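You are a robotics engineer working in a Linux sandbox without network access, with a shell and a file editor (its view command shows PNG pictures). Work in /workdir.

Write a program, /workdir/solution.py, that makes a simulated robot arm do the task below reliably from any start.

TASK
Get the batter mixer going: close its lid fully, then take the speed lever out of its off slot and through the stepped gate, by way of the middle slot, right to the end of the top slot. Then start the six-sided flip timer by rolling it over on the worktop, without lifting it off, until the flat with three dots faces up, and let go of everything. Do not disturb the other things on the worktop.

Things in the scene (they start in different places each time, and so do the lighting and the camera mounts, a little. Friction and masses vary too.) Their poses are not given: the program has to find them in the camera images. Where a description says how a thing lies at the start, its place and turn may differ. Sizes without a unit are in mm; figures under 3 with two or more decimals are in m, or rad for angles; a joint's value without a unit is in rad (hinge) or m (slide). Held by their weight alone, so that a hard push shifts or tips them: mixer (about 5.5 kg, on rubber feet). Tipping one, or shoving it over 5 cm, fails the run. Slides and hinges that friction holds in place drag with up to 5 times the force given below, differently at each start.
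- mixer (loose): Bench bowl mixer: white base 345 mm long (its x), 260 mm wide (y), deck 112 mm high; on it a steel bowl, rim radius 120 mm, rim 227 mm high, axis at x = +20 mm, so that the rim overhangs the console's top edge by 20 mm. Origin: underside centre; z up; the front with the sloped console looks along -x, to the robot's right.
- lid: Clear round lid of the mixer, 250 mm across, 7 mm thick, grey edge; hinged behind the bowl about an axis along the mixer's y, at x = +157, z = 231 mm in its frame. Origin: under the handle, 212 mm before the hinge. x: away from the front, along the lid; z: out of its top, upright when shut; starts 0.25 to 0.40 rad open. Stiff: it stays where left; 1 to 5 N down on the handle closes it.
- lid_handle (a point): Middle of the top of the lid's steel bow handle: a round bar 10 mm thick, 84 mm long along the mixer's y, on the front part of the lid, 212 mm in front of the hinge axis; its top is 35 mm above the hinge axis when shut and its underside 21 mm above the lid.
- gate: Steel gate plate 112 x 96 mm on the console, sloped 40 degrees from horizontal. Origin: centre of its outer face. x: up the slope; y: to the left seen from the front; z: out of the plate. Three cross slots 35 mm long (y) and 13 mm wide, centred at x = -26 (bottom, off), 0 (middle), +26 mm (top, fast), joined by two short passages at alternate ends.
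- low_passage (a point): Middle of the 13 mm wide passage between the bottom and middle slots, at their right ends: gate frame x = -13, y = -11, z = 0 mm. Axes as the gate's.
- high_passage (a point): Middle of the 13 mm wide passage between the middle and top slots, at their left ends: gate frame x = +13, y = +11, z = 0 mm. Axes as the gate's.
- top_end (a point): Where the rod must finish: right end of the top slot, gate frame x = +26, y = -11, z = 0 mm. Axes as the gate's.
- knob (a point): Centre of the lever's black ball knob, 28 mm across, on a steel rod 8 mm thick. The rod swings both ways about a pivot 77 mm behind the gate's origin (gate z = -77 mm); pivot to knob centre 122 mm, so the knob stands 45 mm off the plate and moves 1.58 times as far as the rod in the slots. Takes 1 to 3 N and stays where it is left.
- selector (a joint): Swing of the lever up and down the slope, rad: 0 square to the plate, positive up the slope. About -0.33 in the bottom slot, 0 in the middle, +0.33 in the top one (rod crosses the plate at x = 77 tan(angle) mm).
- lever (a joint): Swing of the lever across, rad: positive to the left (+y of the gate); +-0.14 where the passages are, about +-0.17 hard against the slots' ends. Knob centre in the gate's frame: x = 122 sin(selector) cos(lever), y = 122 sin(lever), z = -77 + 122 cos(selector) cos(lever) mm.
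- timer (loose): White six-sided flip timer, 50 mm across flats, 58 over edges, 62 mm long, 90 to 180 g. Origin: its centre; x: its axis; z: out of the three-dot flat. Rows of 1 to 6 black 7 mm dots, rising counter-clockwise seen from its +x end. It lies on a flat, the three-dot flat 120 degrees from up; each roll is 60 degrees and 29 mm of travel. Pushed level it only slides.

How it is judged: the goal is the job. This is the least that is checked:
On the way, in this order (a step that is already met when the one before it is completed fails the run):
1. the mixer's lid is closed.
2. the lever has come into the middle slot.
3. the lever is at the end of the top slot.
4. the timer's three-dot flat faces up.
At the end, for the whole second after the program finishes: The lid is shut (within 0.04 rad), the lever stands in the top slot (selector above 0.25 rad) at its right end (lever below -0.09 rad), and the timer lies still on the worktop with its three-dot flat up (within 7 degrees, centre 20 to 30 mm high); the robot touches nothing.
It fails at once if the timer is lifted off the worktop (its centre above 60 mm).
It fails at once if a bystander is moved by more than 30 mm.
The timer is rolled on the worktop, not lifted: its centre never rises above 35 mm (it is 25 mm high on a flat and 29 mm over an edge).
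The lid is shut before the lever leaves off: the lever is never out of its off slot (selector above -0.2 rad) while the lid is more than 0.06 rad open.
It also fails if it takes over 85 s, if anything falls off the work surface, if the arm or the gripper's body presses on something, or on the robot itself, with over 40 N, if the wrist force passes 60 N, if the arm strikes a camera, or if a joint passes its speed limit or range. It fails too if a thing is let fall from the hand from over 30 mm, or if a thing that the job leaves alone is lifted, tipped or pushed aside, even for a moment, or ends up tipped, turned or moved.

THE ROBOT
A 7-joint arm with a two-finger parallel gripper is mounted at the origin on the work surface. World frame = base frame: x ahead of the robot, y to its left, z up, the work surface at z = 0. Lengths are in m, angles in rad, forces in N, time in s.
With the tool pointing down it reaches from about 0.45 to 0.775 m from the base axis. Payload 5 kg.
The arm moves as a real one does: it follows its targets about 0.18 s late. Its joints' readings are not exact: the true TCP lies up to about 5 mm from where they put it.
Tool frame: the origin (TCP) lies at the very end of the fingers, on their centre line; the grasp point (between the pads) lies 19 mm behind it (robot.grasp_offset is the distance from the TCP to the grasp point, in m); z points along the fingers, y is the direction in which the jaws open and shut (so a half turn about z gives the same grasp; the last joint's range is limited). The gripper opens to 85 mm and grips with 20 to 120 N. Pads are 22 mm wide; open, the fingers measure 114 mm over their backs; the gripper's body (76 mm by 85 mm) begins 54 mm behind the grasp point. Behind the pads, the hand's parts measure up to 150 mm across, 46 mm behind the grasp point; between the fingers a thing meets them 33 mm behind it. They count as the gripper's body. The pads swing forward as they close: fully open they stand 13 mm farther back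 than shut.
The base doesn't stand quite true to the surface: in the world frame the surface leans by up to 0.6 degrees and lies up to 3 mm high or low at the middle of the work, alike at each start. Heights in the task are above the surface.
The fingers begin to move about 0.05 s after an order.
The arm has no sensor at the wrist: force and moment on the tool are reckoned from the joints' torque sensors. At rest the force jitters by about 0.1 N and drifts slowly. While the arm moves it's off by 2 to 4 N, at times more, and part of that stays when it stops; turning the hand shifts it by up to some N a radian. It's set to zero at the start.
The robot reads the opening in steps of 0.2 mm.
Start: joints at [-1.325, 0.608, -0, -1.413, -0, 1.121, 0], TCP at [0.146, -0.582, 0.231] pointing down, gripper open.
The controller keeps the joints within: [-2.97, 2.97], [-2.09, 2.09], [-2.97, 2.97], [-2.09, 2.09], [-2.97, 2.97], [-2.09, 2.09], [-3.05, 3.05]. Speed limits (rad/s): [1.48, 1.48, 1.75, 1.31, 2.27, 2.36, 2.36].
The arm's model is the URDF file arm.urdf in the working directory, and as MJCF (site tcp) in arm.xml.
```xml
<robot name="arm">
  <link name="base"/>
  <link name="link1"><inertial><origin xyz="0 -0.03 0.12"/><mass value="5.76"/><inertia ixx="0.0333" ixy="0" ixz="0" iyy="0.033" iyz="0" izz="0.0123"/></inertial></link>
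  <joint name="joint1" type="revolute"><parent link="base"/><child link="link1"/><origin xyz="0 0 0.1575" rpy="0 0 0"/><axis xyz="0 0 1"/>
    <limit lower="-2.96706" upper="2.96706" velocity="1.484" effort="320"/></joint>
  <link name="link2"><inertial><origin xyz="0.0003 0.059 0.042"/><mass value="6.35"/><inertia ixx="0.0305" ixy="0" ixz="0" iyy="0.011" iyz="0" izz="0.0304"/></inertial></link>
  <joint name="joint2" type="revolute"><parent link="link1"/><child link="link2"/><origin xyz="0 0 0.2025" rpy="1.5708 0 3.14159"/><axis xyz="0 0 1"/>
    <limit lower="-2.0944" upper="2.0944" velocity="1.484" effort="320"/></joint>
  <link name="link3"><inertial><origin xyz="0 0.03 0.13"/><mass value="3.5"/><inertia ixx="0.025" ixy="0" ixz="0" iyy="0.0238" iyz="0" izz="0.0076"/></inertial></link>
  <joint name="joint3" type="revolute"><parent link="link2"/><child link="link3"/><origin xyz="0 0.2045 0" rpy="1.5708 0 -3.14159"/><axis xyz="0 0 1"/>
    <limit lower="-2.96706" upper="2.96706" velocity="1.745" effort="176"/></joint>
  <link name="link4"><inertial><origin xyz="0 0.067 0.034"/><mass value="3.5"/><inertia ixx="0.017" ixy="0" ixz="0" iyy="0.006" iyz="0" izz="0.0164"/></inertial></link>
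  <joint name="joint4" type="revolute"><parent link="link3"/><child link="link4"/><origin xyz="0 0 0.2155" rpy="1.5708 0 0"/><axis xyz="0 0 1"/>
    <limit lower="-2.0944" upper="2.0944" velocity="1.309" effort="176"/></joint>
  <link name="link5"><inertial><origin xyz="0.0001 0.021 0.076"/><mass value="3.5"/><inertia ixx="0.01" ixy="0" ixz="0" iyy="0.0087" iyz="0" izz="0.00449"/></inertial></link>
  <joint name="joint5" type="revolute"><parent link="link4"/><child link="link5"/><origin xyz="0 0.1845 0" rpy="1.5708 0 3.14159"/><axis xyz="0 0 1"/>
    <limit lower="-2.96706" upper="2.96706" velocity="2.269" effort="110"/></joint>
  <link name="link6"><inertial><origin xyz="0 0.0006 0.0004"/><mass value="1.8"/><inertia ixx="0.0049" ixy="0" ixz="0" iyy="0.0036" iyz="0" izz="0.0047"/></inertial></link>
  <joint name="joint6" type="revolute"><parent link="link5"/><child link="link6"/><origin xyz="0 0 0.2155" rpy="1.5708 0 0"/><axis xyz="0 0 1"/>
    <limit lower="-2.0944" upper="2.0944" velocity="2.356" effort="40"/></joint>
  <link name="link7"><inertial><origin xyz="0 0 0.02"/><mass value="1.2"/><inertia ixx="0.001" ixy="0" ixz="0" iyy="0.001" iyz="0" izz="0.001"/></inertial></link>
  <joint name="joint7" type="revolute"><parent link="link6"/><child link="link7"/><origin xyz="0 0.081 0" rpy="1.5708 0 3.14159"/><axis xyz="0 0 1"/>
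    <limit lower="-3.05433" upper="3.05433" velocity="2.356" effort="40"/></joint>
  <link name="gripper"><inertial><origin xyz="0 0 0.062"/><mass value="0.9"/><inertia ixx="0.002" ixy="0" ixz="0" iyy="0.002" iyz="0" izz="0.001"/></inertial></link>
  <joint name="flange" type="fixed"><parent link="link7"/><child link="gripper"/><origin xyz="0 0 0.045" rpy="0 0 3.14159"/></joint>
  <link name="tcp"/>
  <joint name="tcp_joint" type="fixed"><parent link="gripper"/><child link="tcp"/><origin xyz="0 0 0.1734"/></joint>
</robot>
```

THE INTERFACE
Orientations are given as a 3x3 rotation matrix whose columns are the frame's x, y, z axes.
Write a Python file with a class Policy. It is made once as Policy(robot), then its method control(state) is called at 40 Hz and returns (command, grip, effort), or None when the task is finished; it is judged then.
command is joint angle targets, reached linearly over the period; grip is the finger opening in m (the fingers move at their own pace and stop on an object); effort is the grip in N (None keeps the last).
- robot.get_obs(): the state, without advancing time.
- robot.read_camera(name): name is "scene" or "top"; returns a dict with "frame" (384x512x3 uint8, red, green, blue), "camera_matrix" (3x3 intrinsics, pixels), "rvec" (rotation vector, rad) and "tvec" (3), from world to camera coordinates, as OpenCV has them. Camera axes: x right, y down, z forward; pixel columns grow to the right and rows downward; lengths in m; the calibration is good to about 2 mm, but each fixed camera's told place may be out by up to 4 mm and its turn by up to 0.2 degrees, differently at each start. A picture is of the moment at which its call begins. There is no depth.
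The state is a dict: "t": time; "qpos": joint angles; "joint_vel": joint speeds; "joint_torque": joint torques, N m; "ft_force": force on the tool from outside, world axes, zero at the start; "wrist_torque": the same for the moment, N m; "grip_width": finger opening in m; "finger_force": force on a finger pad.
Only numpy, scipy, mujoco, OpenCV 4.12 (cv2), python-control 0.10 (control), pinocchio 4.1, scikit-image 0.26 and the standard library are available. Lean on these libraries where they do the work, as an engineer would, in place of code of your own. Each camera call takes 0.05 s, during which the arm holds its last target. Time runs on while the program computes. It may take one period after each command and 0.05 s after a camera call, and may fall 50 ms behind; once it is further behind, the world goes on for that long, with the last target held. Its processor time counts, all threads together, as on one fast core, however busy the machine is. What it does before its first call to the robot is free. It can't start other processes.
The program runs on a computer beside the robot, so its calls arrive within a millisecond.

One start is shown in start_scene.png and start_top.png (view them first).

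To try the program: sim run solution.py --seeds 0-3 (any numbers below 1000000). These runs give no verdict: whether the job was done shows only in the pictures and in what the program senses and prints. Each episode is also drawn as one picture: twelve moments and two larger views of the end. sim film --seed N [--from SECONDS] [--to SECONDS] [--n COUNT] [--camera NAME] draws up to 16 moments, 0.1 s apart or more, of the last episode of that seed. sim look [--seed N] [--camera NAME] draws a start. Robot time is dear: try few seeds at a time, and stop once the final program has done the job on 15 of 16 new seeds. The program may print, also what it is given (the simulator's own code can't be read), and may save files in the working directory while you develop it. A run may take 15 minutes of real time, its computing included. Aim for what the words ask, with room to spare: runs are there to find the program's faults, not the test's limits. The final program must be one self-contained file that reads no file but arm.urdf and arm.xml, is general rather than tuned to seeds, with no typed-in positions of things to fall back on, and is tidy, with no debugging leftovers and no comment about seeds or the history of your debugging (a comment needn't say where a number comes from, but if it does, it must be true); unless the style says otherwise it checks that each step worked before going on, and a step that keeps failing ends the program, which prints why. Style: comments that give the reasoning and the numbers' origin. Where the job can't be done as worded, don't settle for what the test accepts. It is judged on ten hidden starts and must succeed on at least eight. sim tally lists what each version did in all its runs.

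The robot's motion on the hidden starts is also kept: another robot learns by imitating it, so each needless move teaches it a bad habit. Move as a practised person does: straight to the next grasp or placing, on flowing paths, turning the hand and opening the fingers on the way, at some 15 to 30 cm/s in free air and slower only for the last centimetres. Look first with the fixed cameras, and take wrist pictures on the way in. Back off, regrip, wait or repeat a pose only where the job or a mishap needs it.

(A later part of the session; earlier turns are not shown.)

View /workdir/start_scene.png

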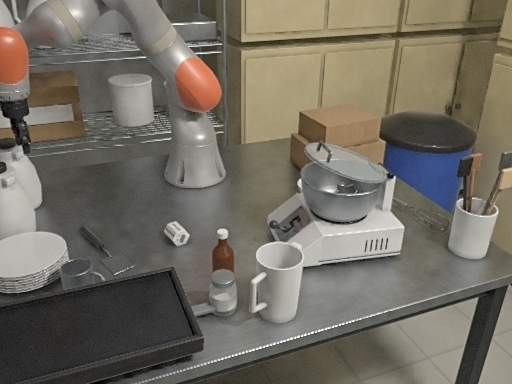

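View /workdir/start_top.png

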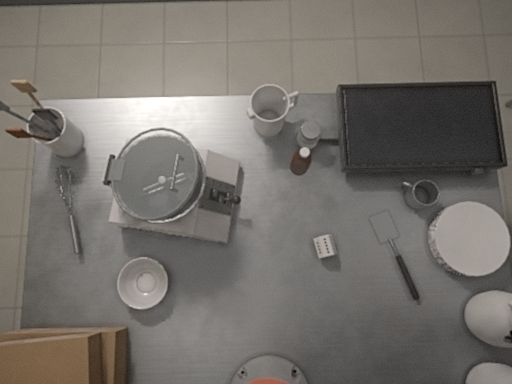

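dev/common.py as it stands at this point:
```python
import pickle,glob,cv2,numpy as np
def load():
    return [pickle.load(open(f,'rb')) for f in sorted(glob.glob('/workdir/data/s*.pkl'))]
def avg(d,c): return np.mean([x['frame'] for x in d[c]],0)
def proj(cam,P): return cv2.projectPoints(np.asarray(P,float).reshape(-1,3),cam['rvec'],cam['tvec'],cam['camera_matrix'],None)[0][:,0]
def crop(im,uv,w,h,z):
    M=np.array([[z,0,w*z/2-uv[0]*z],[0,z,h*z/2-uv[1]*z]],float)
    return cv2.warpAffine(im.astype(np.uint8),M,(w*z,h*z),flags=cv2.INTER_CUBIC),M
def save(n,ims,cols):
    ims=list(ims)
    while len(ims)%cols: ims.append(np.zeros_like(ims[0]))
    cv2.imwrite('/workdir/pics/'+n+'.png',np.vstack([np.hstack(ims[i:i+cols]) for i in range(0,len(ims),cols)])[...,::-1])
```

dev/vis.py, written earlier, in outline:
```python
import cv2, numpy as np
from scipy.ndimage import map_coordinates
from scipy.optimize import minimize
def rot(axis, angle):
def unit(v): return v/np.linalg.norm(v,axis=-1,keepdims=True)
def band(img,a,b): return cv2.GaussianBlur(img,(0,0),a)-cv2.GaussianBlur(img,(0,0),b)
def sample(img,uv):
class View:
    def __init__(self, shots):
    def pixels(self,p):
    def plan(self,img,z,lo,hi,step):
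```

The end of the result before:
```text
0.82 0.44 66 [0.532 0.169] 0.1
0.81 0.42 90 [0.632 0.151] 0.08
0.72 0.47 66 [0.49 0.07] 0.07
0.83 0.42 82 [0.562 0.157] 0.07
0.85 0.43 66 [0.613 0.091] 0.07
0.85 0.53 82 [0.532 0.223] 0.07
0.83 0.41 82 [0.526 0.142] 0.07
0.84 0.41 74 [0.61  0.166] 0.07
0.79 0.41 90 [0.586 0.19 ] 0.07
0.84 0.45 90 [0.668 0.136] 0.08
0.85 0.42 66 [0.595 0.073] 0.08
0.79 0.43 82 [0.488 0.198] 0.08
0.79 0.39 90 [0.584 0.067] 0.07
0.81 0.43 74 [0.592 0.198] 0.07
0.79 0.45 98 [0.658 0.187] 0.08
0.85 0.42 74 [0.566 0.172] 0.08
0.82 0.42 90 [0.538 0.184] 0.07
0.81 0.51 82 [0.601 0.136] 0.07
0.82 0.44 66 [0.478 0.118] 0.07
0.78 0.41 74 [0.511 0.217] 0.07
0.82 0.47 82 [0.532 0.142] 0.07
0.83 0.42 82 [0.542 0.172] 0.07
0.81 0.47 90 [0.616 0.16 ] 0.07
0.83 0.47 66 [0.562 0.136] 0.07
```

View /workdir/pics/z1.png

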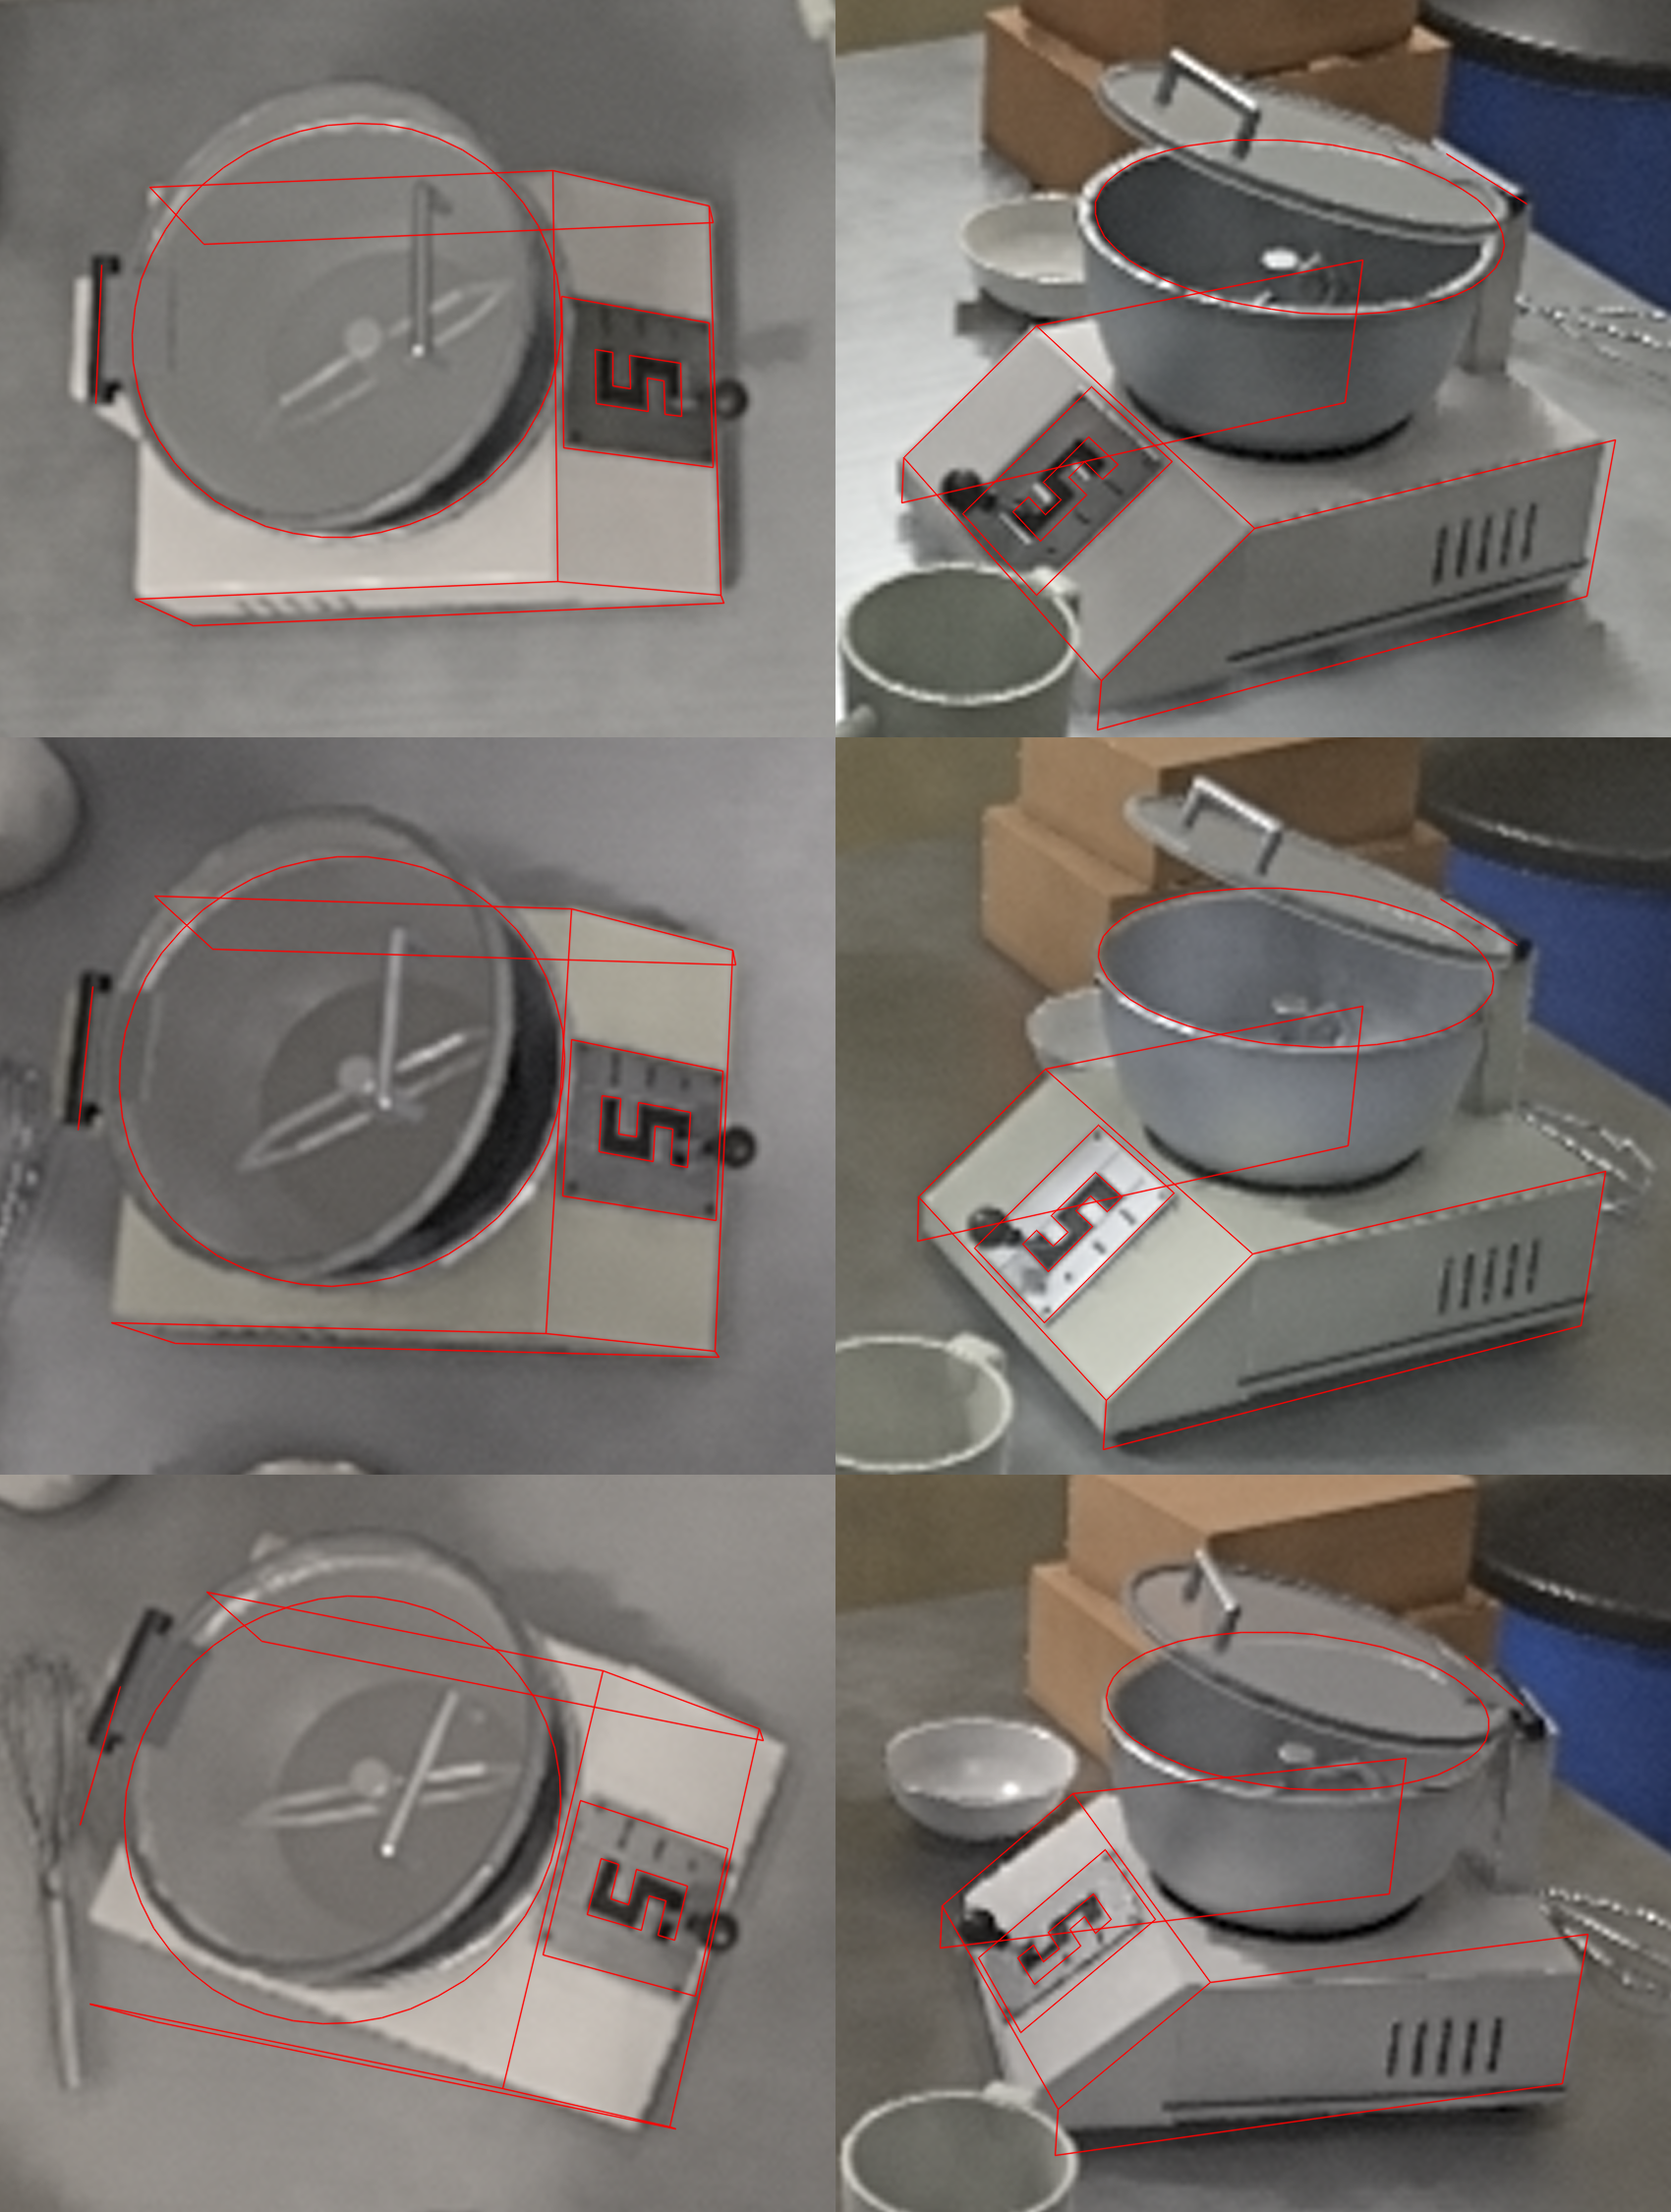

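```bash
cd /workdir/dev; cat >> vis.py <<'E'

class Edges:
    """Sample points along 3-D line segments."""
    def __init__(self, segs, spacing=4*MM):
        pts,tan,idx=[],[],[]
        for i,(a,b,_) in enumerate(segs):
            n=max(2,int(np.linalg.norm(b-a)/spacing))
            pts.append(a+np.outer((np.arange(n)+.5)/n,b-a)); tan.append(np.tile(unit(b-a)*MM,(n,1))); idx+= [i]*n
        self.pts,self.tan,self.idx=np.vstack(pts),np.vstack(tan),np.array(idx)
        self.signed=np.array([s[2] for s in segs])
    def score(self,view,R,p,shift=0.):
        w=self.pts@R.T+p
        uv=view.pixels(w); t=unit(view.pixels(w+self.tan@R.T)-uv); n=.8*t[:,::-1]*[-1,1]
        uv=uv+shift
        a,b=sample(view.soft,np.array([uv+n,uv-n]))
        s=np.bincount(self.idx,np.tanh((a-b)/.3))
        return np.where(self.signed,s,np.abs(s)).sum()/len(w)
def chain(P,signed=False,closed=False):
    P=np.asarray(P,float)
    if closed: P=np.r_[P,P[:1]]
    return [(a,b,signed) for a,b in zip(P[:-1],P[1:])]
def mixer_edges(GP=GP):
    gate=chain(SLOT@GR.T+GP,True,True)+chain(PLATE@GR.T+GP,False,True)[::2]
    mm=lambda *p: np.array(p)*MM
    top=gate+chain(mm((-80,-130,112),(-172.5,-130,34.4),(-172.5,-50,34.4)))+chain(mm((-172.5,50,34.4),(-172.5,130,34.4),(-80,130,112),(172.5,130,112),(172.5,80,112)))
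    scene=gate+chain(mm((-172.5,130,34.4),(-80,130,112)))+chain(mm((-172.5,-130,34.4),(-80,-130,112),(172.5,-130,112),(172.5,-130,15)))
    return Edges(top),Edges(scene)
def climb(f,x0,steps):
    x0=np.asarray(x0,float);steps=np.asarray(steps,float);n=len(x0)
    r=minimize(lambda u:-f(x0+u*steps),np.zeros(n),method='Nelder-Mead',options=dict(initial_simplex=np.r_[np.zeros((1,n)),np.eye(n)],xatol=.05,fatol=1e-3))
    return x0+r.x*steps,-r.fun
def fit(top,scene,g,yaw,E,GP=GP):
    def pose(x):
        R=rot(EZ,x[2]); return R,np.r_[x[:2],GP[2]]-R@GP
    f=lambda x:E[0].score(top,*pose(x))
    yaw=max(yaw+np.radians(np.arange(-16,16.1,1)),key=lambda a:f(np.r_[g,a]))
    x,s=climb(f,np.r_[g,yaw],[.002,.002,.01])
    R,p=pose(x)
    sh=max([(i,j) for i in range(-6,7) for j in range(-6,7)],key=lambda u:E[1].score(scene,R,p,np.array(u)))
    y,s2=climb(lambda y:E[1].score(scene,*pose(np.r_[x[:2],y[2]]),y[:2]),np.r_[sh,x[2]],[.5,.5,.01])
    return pose(x),pose(np.r_[x[:2],y[2]]),x,y,s,s2
E
python - <<'E'
from common import *
from vis import *
import time
D=load();C=pickle.load(open('coarse.pkl','rb'));E=mixer_edges()
acc={}
def tex(name,v,im,R,p,sh,o,ex,ey,size,st=.0005):
    A=np.r_[np.c_[R@ex*st,R@ey*st,R@np.array(o)+p],[[0,0,1]]]
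    S=np.array([[1,0,sh[0]],[0,1,sh[1]],[0,0,1]])
    acc.setdefault(name,[]).append(cv2.warpPerspective(im.astype(np.float32),S@v.P@A,size,flags=cv2.INTER_CUBIC|cv2.WARP_INVERSE_MAP))
Y=[]
for d,(g,yaw) in zip(D,C):
    t0=time.time()
    top,sc=View(d['top']),View(d['scene'])
    A,B,x,y,s,s2=fit(top,sc,g,yaw,E);Y.append(y)
    print(x[:2].round(4),np.degrees([x[2],y[2]-x[2]]).round(2),y[:2].round(2),round(s,2),round(s2,2),round(time.time()-t0,2))
    tex('a',sc,avg(d,'scene'),*B,y[:2],(-.2,-.13,.28),EX,-EZ,(800,600))
    tex('b',top,avg(d,'top'),*A,(0,0),(-.2,.15,.231),EX,-EY,(800,600))
    tex('c',top,avg(d,'top'),*A,(0,0),GP+GR@[-.2,.15,0],GR[:,0],-EY,(800,600))
    tex('d',sc,avg(d,'scene'),*B,y[:2],GP+GR@[-.2,.15,0],GR[:,0],-EY,(800,600))
print(np.mean(Y,0),np.std(Y,0))
ims=[]
for k in acc:
    im=np.mean(acc[k],0).clip(0,255).astype(np.uint8)
    for i in range(0,800,40):
        for j in range(0,600,40): cv2.circle(im,(i,j),2 if (i,j)==(400,280) else 1,(255,0,0),-1)
    ims.append(im)
save('z1',ims,2)
E
```

View /workdir/pics/z1.png

```text
[0.5328 0.1689] [65.84 -0.12] [-1.   -4.06] 0.51 0.35 0.13
[0.6329 0.15  ] [90.3  -0.18] [-1.81  0.25] 0.47 0.48 0.12
[0.49   0.0695] [66.63  0.81] [-0.39 -1.67] 0.51 0.4 0.13
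[0.562  0.1552] [80.91 -0.95] [-0.3  -0.64] 0.51 0.55 0.14
[0.6115 0.0891] [68.34 -1.64] [ 0.28 -2.37] 0.53 0.41 0.19
[0.5335 0.2222] [74.44  0.34] [-1.33 -1.38] 0.54 0.58 0.15
[0.5253 0.1412] [83.55 -1.2 ] [ 0.49 -0.77] 0.55 0.39 0.11
[0.6093 0.1647] [71.51 -2.53] [ 0.83 -1.93] 0.47 0.43 0.15
[0.585  0.1894] [89.74 -1.27] [0.93 0.82] 0.51 0.53 0.1
[0.6679 0.1358] [90.28  0.51] [-1.51 -3.52] 0.44 0.54 0.11
[0.5938 0.0726] [62.79 -0.36] [ 1.45 -0.7 ] 0.57 0.37 0.1
[0.487  0.1994] [72.99 -0.18] [-0.79 -0.79] 0.61 0.52 0.09
[0.5836 0.0658] [92.2  -0.95] [-0.06  1.34] 0.54 0.63 0.11
[0.5914 0.198 ] [70.8  -0.84] [-1.21 -0.81] 0.46 0.46 0.12
[0.6586 0.1851] [96.46 -0.44] [-0.62 -1.48] 0.5 0.5 0.1
[0.5649 0.1717] [71.57 -1.  ] [-0.33 -0.29] 0.47 0.56 0.14
[0.5383 0.1829] [84.64 -0.54] [ 2.97 -0.2 ] 0.59 0.68 0.12
[0.6002 0.1346] [77.21  0.18] [-1.01  1.02] 0.5 0.59 0.12
[0.4774 0.116 ] [61.24 -0.33] [1.07 0.67] 0.63 0.41 0.16
[0.5103 0.2146] [70.96 -0.3 ] [-1.54 -1.8 ] 0.55 0.54 0.16
[0.5303 0.1397] [76.03 -0.72] [ 0.93 -0.24] 0.61 0.51 0.12
[0.5399 0.1718] [77.51 -0.45] [-2.25 -2.02] 0.45 0.48 0.11
[0.616  0.1573] [ 9.068e+01 -4.000e-02] [ 0.43 -2.31] 0.39 0.35 0.12
[0.5595 0.1349] [65.81  0.37] [ 1.32 -1.11] 0.48 0.38 0.13
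[-0.14515026 -0.99975127  1.33852049] [1.22270277 1.3224846  0.17685472]
```

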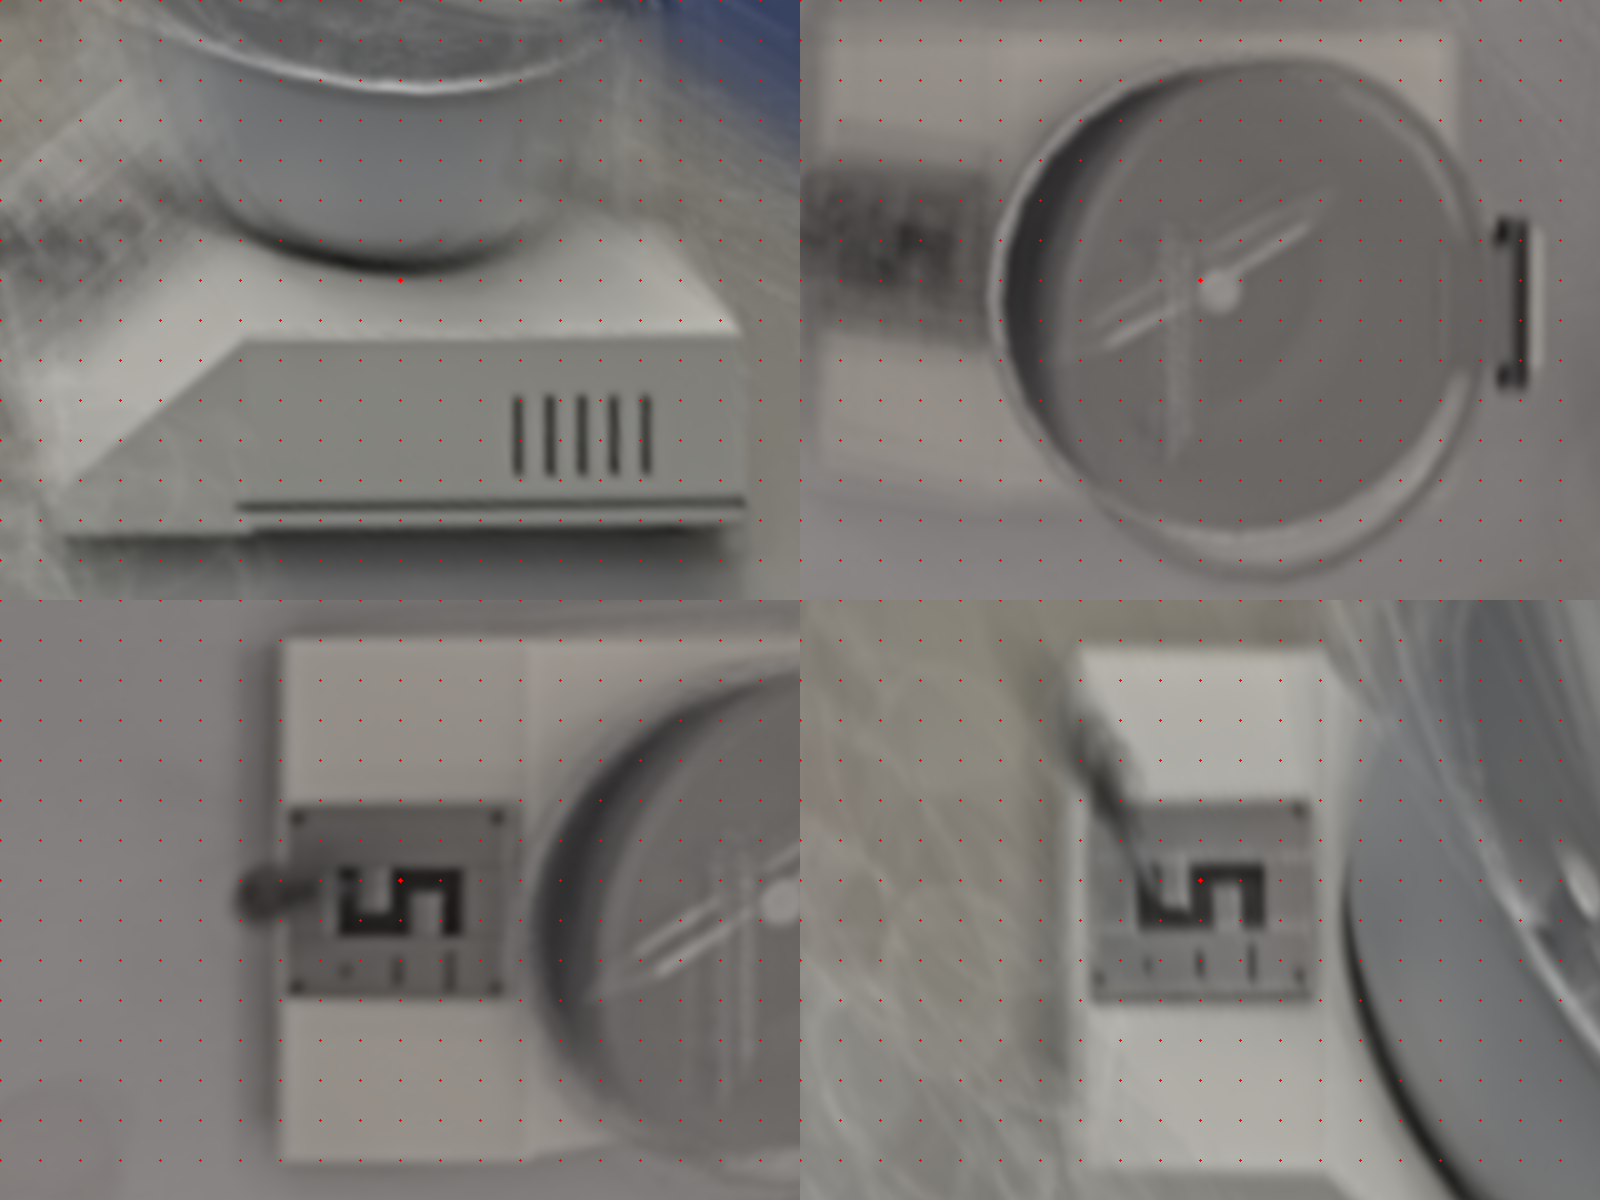

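```bash
cd /workdir/dev; cat >> vis.py <<'E'

PITCH=9*MM
def flats(up):
    """(dots, outward normal, across direction) in a frame with x along the axis, z up."""
    for k in range(-2,3):
        R=rot(EX,k*np.pi/3)
        yield (up+k-1)%6+1,R[:,2],R[:,1]
def dots(n,pitch=None): return (np.arange(n)-(n-1)/2)*(pitch or PITCH)
def timer_coarse(v,ups=(5,1)):
    step=.0025;lo=(.35,-.55);hi=(.8,.55)
    plan=band(v.plan(v.log,.05,lo,hi,step),.5,2)
    res=[]
    ray=np.array([.55,-.15,.05])-v.eye
    n=26
    g=(np.stack(np.meshgrid(np.arange(n),np.arange(n)),-1)-(n-1)/2)*step
    for yaw in np.radians(np.arange(0,180,9)):
        R=rot(EZ,yaw)
        p=np.outer(dots(5),R[:,0])[:,:2]
        T=-np.exp(-((g[:,:,None]-p)**2).sum(-1)/(2*.003**2)).sum(-1).astype(np.float32)
        T=band(T,.5,2)
        m=cv2.matchTemplate(plan,T,cv2.TM_CCOEFF_NORMED)
        _,s,_,l=cv2.minMaxLoc(m)
        cv2.circle(m,l,10,-1,-1)
        res.append((s,yaw,np.array(lo)+(np.array(l)+len(T)/2-.5)*step,m.max()))
    b=max(res,key=lambda r:r[0])
    return b,max(r[3] for r in res)
E
python - <<'E'
from common import *
from vis import *
import time
D=load();ims=[];out=[];acc=[]
for d in D:
    t0=time.time()
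    v=View(d['top']); (s,yaw,g,_),s2=timer_coarse(v)
    if yaw>np.pi/2: yaw-=np.pi
    P=np.outer(dots(5),EX)
    x,_=climb(lambda x:-sample(v.soft,v.pixels(P@rot(EZ,x[2]).T+[x[0],x[1],.05])).sum(),np.r_[g,yaw],[.001,.001,.05])
    print(round(s,2),round(s2,2),round(np.degrees(x[2])),x[:2].round(3),round(time.time()-t0,2))
    out.append(x);R=rot(EZ,x[2]);row=[]
    for n,nn,ac in list(flats(5))[1:4]:
        st=.0002
        A=np.r_[np.c_[R@EX*st,-R@ac*st,np.r_[x[:2],.025]+R@(nn*.025-EX*.04+ac*.02)],[[0,0,1]]]
        row.append(cv2.warpPerspective(avg(d,'top').astype(np.uint8),v.P@A,(400,200),flags=cv2.INTER_CUBIC|cv2.WARP_INVERSE_MAP))
    acc.append(np.vstack(row))
pickle.dump(out,open('tcoarse.pkl','wb'))
m=np.median(acc,0).astype(np.uint8)
for i in range(0,400,50): cv2.line(m,(i,0),(i,600),(255,0,0),1)
save('z1',[m]+acc[:7],4)
E
```

View /workdir/pics/z1.png

```text
0.73 0.69 0 [ 0.485 -0.379] 0.11
0.74 0.69 8 [ 0.505 -0.304] 0.08
0.68 0.64 7 [0.56  0.373] 0.08
0.72 0.65 82 [0.439 0.24 ] 0.09
0.7 0.68 42 [ 0.559 -0.365] 0.1
0.75 0.65 2 [ 0.706 -0.262] 0.08
0.73 0.65 -5 [0.588 0.495] 0.08
0.68 0.67 76 [0.509 0.284] 0.09
0.75 0.71 70 [0.73  0.192] 0.08
0.76 0.65 2 [0.73  0.485] 0.08
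0.71 0.69 -1 [ 0.474 -0.338] 0.08
0.68 0.67 -15 [0.389 0.173] 0.08
0.74 0.73 -1 [0.639 0.407] 0.1
0.75 0.7 69 [0.505 0.331] 0.08
0.72 0.69 -1 [ 0.707 -0.258] 0.08
0.72 0.71 -18 [0.638 0.091] 0.08
0.83 0.66 8 [ 0.428 -0.408] 0.09
0.73 0.65 -69 [0.558 0.274] 0.1
0.73 0.66 18 [ 0.461 -0.364] 0.09
0.76 0.7 16 [ 0.427 -0.376] 0.09
0.79 0.72 69 [0.67  0.113] 0.09
0.75 0.64 80 [0.426 0.272] 0.07
0.69 0.63 26 [0.724 0.237] 0.06
0.77 0.68 -19 [0.632 0.052] 0.07
```

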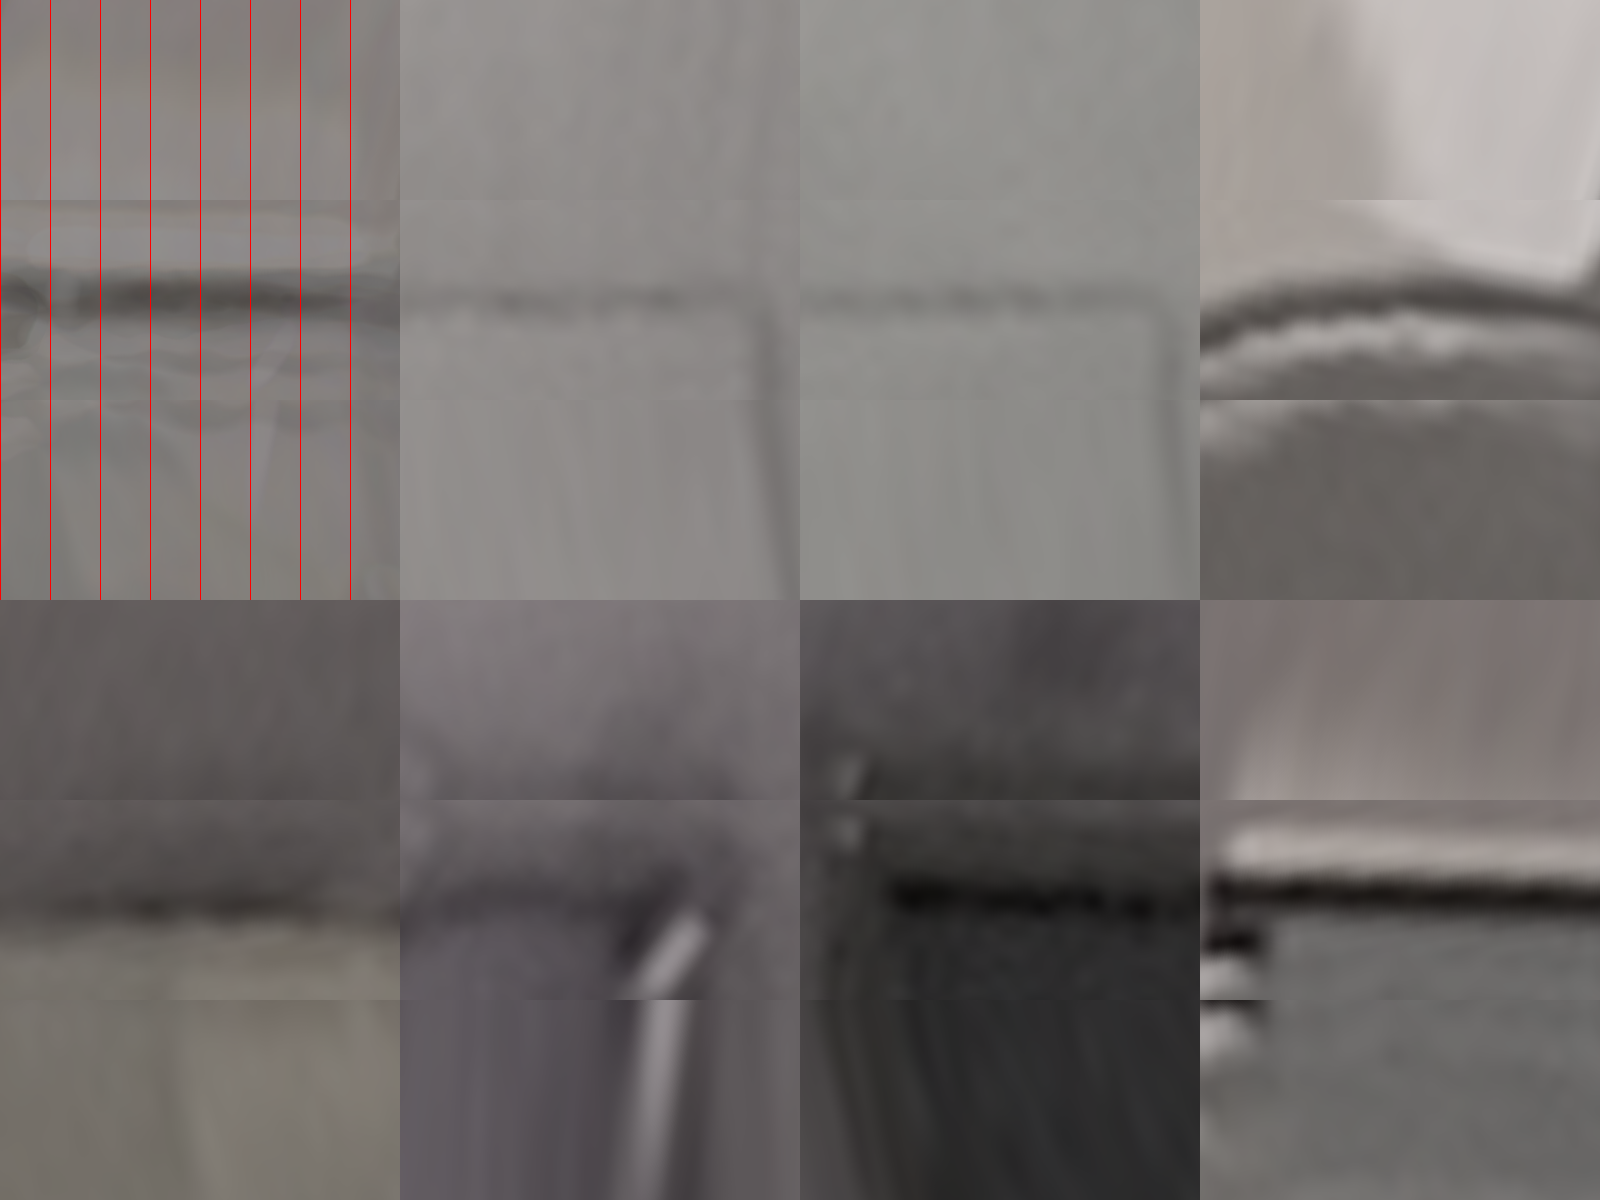

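```bash
cd /workdir/dev; cat >> vis.py <<'E'
def dotness(img):
    xx,yy,xy=(cv2.Sobel(img,cv2.CV_32F,*o,ksize=3) for o in((2,0),(0,2),(1,1)))
    return np.maximum((xx+yy)/2-np.hypot((xx-yy)/2,xy),0)
def timer_coarse(v,pitch=.0095):
    step=.002;lo=(.35,-.55);hi=(.8,.55)
    plan=np.sqrt(dotness(cv2.GaussianBlur(v.plan(v.log,.05,lo,hi,step),(0,0),.7)))
    res=[]
    n=31
    g=(np.stack(np.meshgrid(np.arange(n),np.arange(n)),-1)-(n-1)/2)*step
    for yaw in np.radians(np.arange(0,180,6)):
        R=rot(EZ,yaw)
        p=np.outer(dots(5,pitch),R[:,0])[:,:2]
        T=np.exp(-((g[:,:,None]-p)**2).sum(-1)/(2*.002**2)).sum(-1).astype(np.float32)
        m=cv2.matchTemplate(plan,T,cv2.TM_CCOEFF)
        _,s,_,l=cv2.minMaxLoc(m)
        cv2.circle(m,l,20,-1,-1)
        res.append((s,yaw,np.array(lo)+(np.array(l)+len(T)/2-.5)*step,m.max()))
    b=max(res,key=lambda r:r[0])
    return b,max(r[3] for r in res)
E
python - <<'E'
from common import *
from vis import *
import time
D=load();ims=[];out=[];acc=[]
for d in D:
    t0=time.time()
    v=View(d['top']); (s,yaw,g,_),s2=timer_coarse(v)
    if yaw>np.pi/2: yaw-=np.pi
    x,_=climb(lambda x:-sample(v.log,v.pixels(np.outer(dots(5,x[3]),EX)@rot(EZ,x[2]).T+[x[0],x[1],.05])).sum(),np.r_[g,yaw,.0095],[.001,.001,.05,.0003])
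    print(round(s,2),round(s2,2),round(np.degrees(x[2])),x.round(4),round(time.time()-t0,2))
    out.append(x);R=rot(EZ,x[2]);row=[]
    for n,nn,ac in list(flats(5))[1:4]:
        st=.0002
        A=np.r_[np.c_[R@EX*st,-R@ac*st,np.r_[x[:2],.025]+R@(nn*.025-EX*.04+ac*.02)],[[0,0,1]]]
        row.append(cv2.warpPerspective(avg(d,'top').astype(np.uint8),v.P@A,(400,200),flags=cv2.INTER_CUBIC|cv2.WARP_INVERSE_MAP))
    acc.append(np.vstack(row))
pickle.dump(out,open('tcoarse.pkl','wb'))
m=np.median(acc,0).astype(np.uint8)
for i in range(0,400,50): cv2.line(m,(i,0),(i,600),(255,0,0),1)
save('z1',[m]+acc[:7],4)
E
```

View /workdir/pics/z1.png

```text
7.9 4.68 34 [ 0.4993 -0.1403  0.5959  0.01  ] 0.14
8.26 4.48 25 [ 0.4711 -0.1342  0.4423  0.0104] 0.13
7.44 5.4 -3 [ 0.4709 -0.2075 -0.0444  0.0101] 0.14
8.08 5.36 -12 [ 0.5427 -0.1166 -0.2151  0.0097] 0.14
8.3 4.4 33 [ 0.5478 -0.0994  0.5771  0.0096] 0.12
7.89 4.66 5 [ 0.4821 -0.2333  0.0951  0.0095] 0.11
8.13 4.18 -35 [ 0.4773 -0.1349 -0.6119  0.0094] 0.14
8.59 5.99 -15 [ 0.5038 -0.1498 -0.2667  0.0099] 0.09
7.59 4.64 -19 [ 0.5075 -0.2574 -0.3366  0.0099] 0.09
7.89 5.77 -10 [ 0.5799 -0.2645 -0.1742  0.0097] 0.09
8.32 3.48 24 [ 0.547  -0.1858  0.4142  0.0102] 0.09
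7.84 5.85 -22 [ 0.5111 -0.156  -0.3808  0.0103] 0.1
8.28 5.51 -7 [ 0.552  -0.1432 -0.1277  0.0094] 0.12
8.12 4.49 -8 [ 0.4955 -0.1097 -0.134   0.0099] 0.11
8.46 4.38 24 [ 0.5159 -0.1675  0.4149  0.0101] 0.12
6.95 3.61 18 [ 0.5688 -0.2267  0.3226  0.0099] 0.13
8.32 5.43 -24 [ 0.4957 -0.1856 -0.4274  0.0097] 0.12
7.13 3.67 -20 [ 0.4921 -0.1726 -0.353   0.0098] 0.13
8.73 5.56 -24 [ 0.5564 -0.2208 -0.4215  0.0103] 0.13
7.92 4.77 35 [ 0.4826 -0.2541  0.6161  0.01  ] 0.13
7.05 5.3 -2 [ 0.5452 -0.2227 -0.0349  0.0102] 0.13
8.29 3.84 -21 [ 0.5317 -0.1587 -0.3701  0.0095] 0.11
8.26 4.93 10 [ 0.5522 -0.2701  0.171   0.0093] 0.12
7.61 4.81 -14 [ 0.5332 -0.1789 -0.2521  0.0098] 0.11
```

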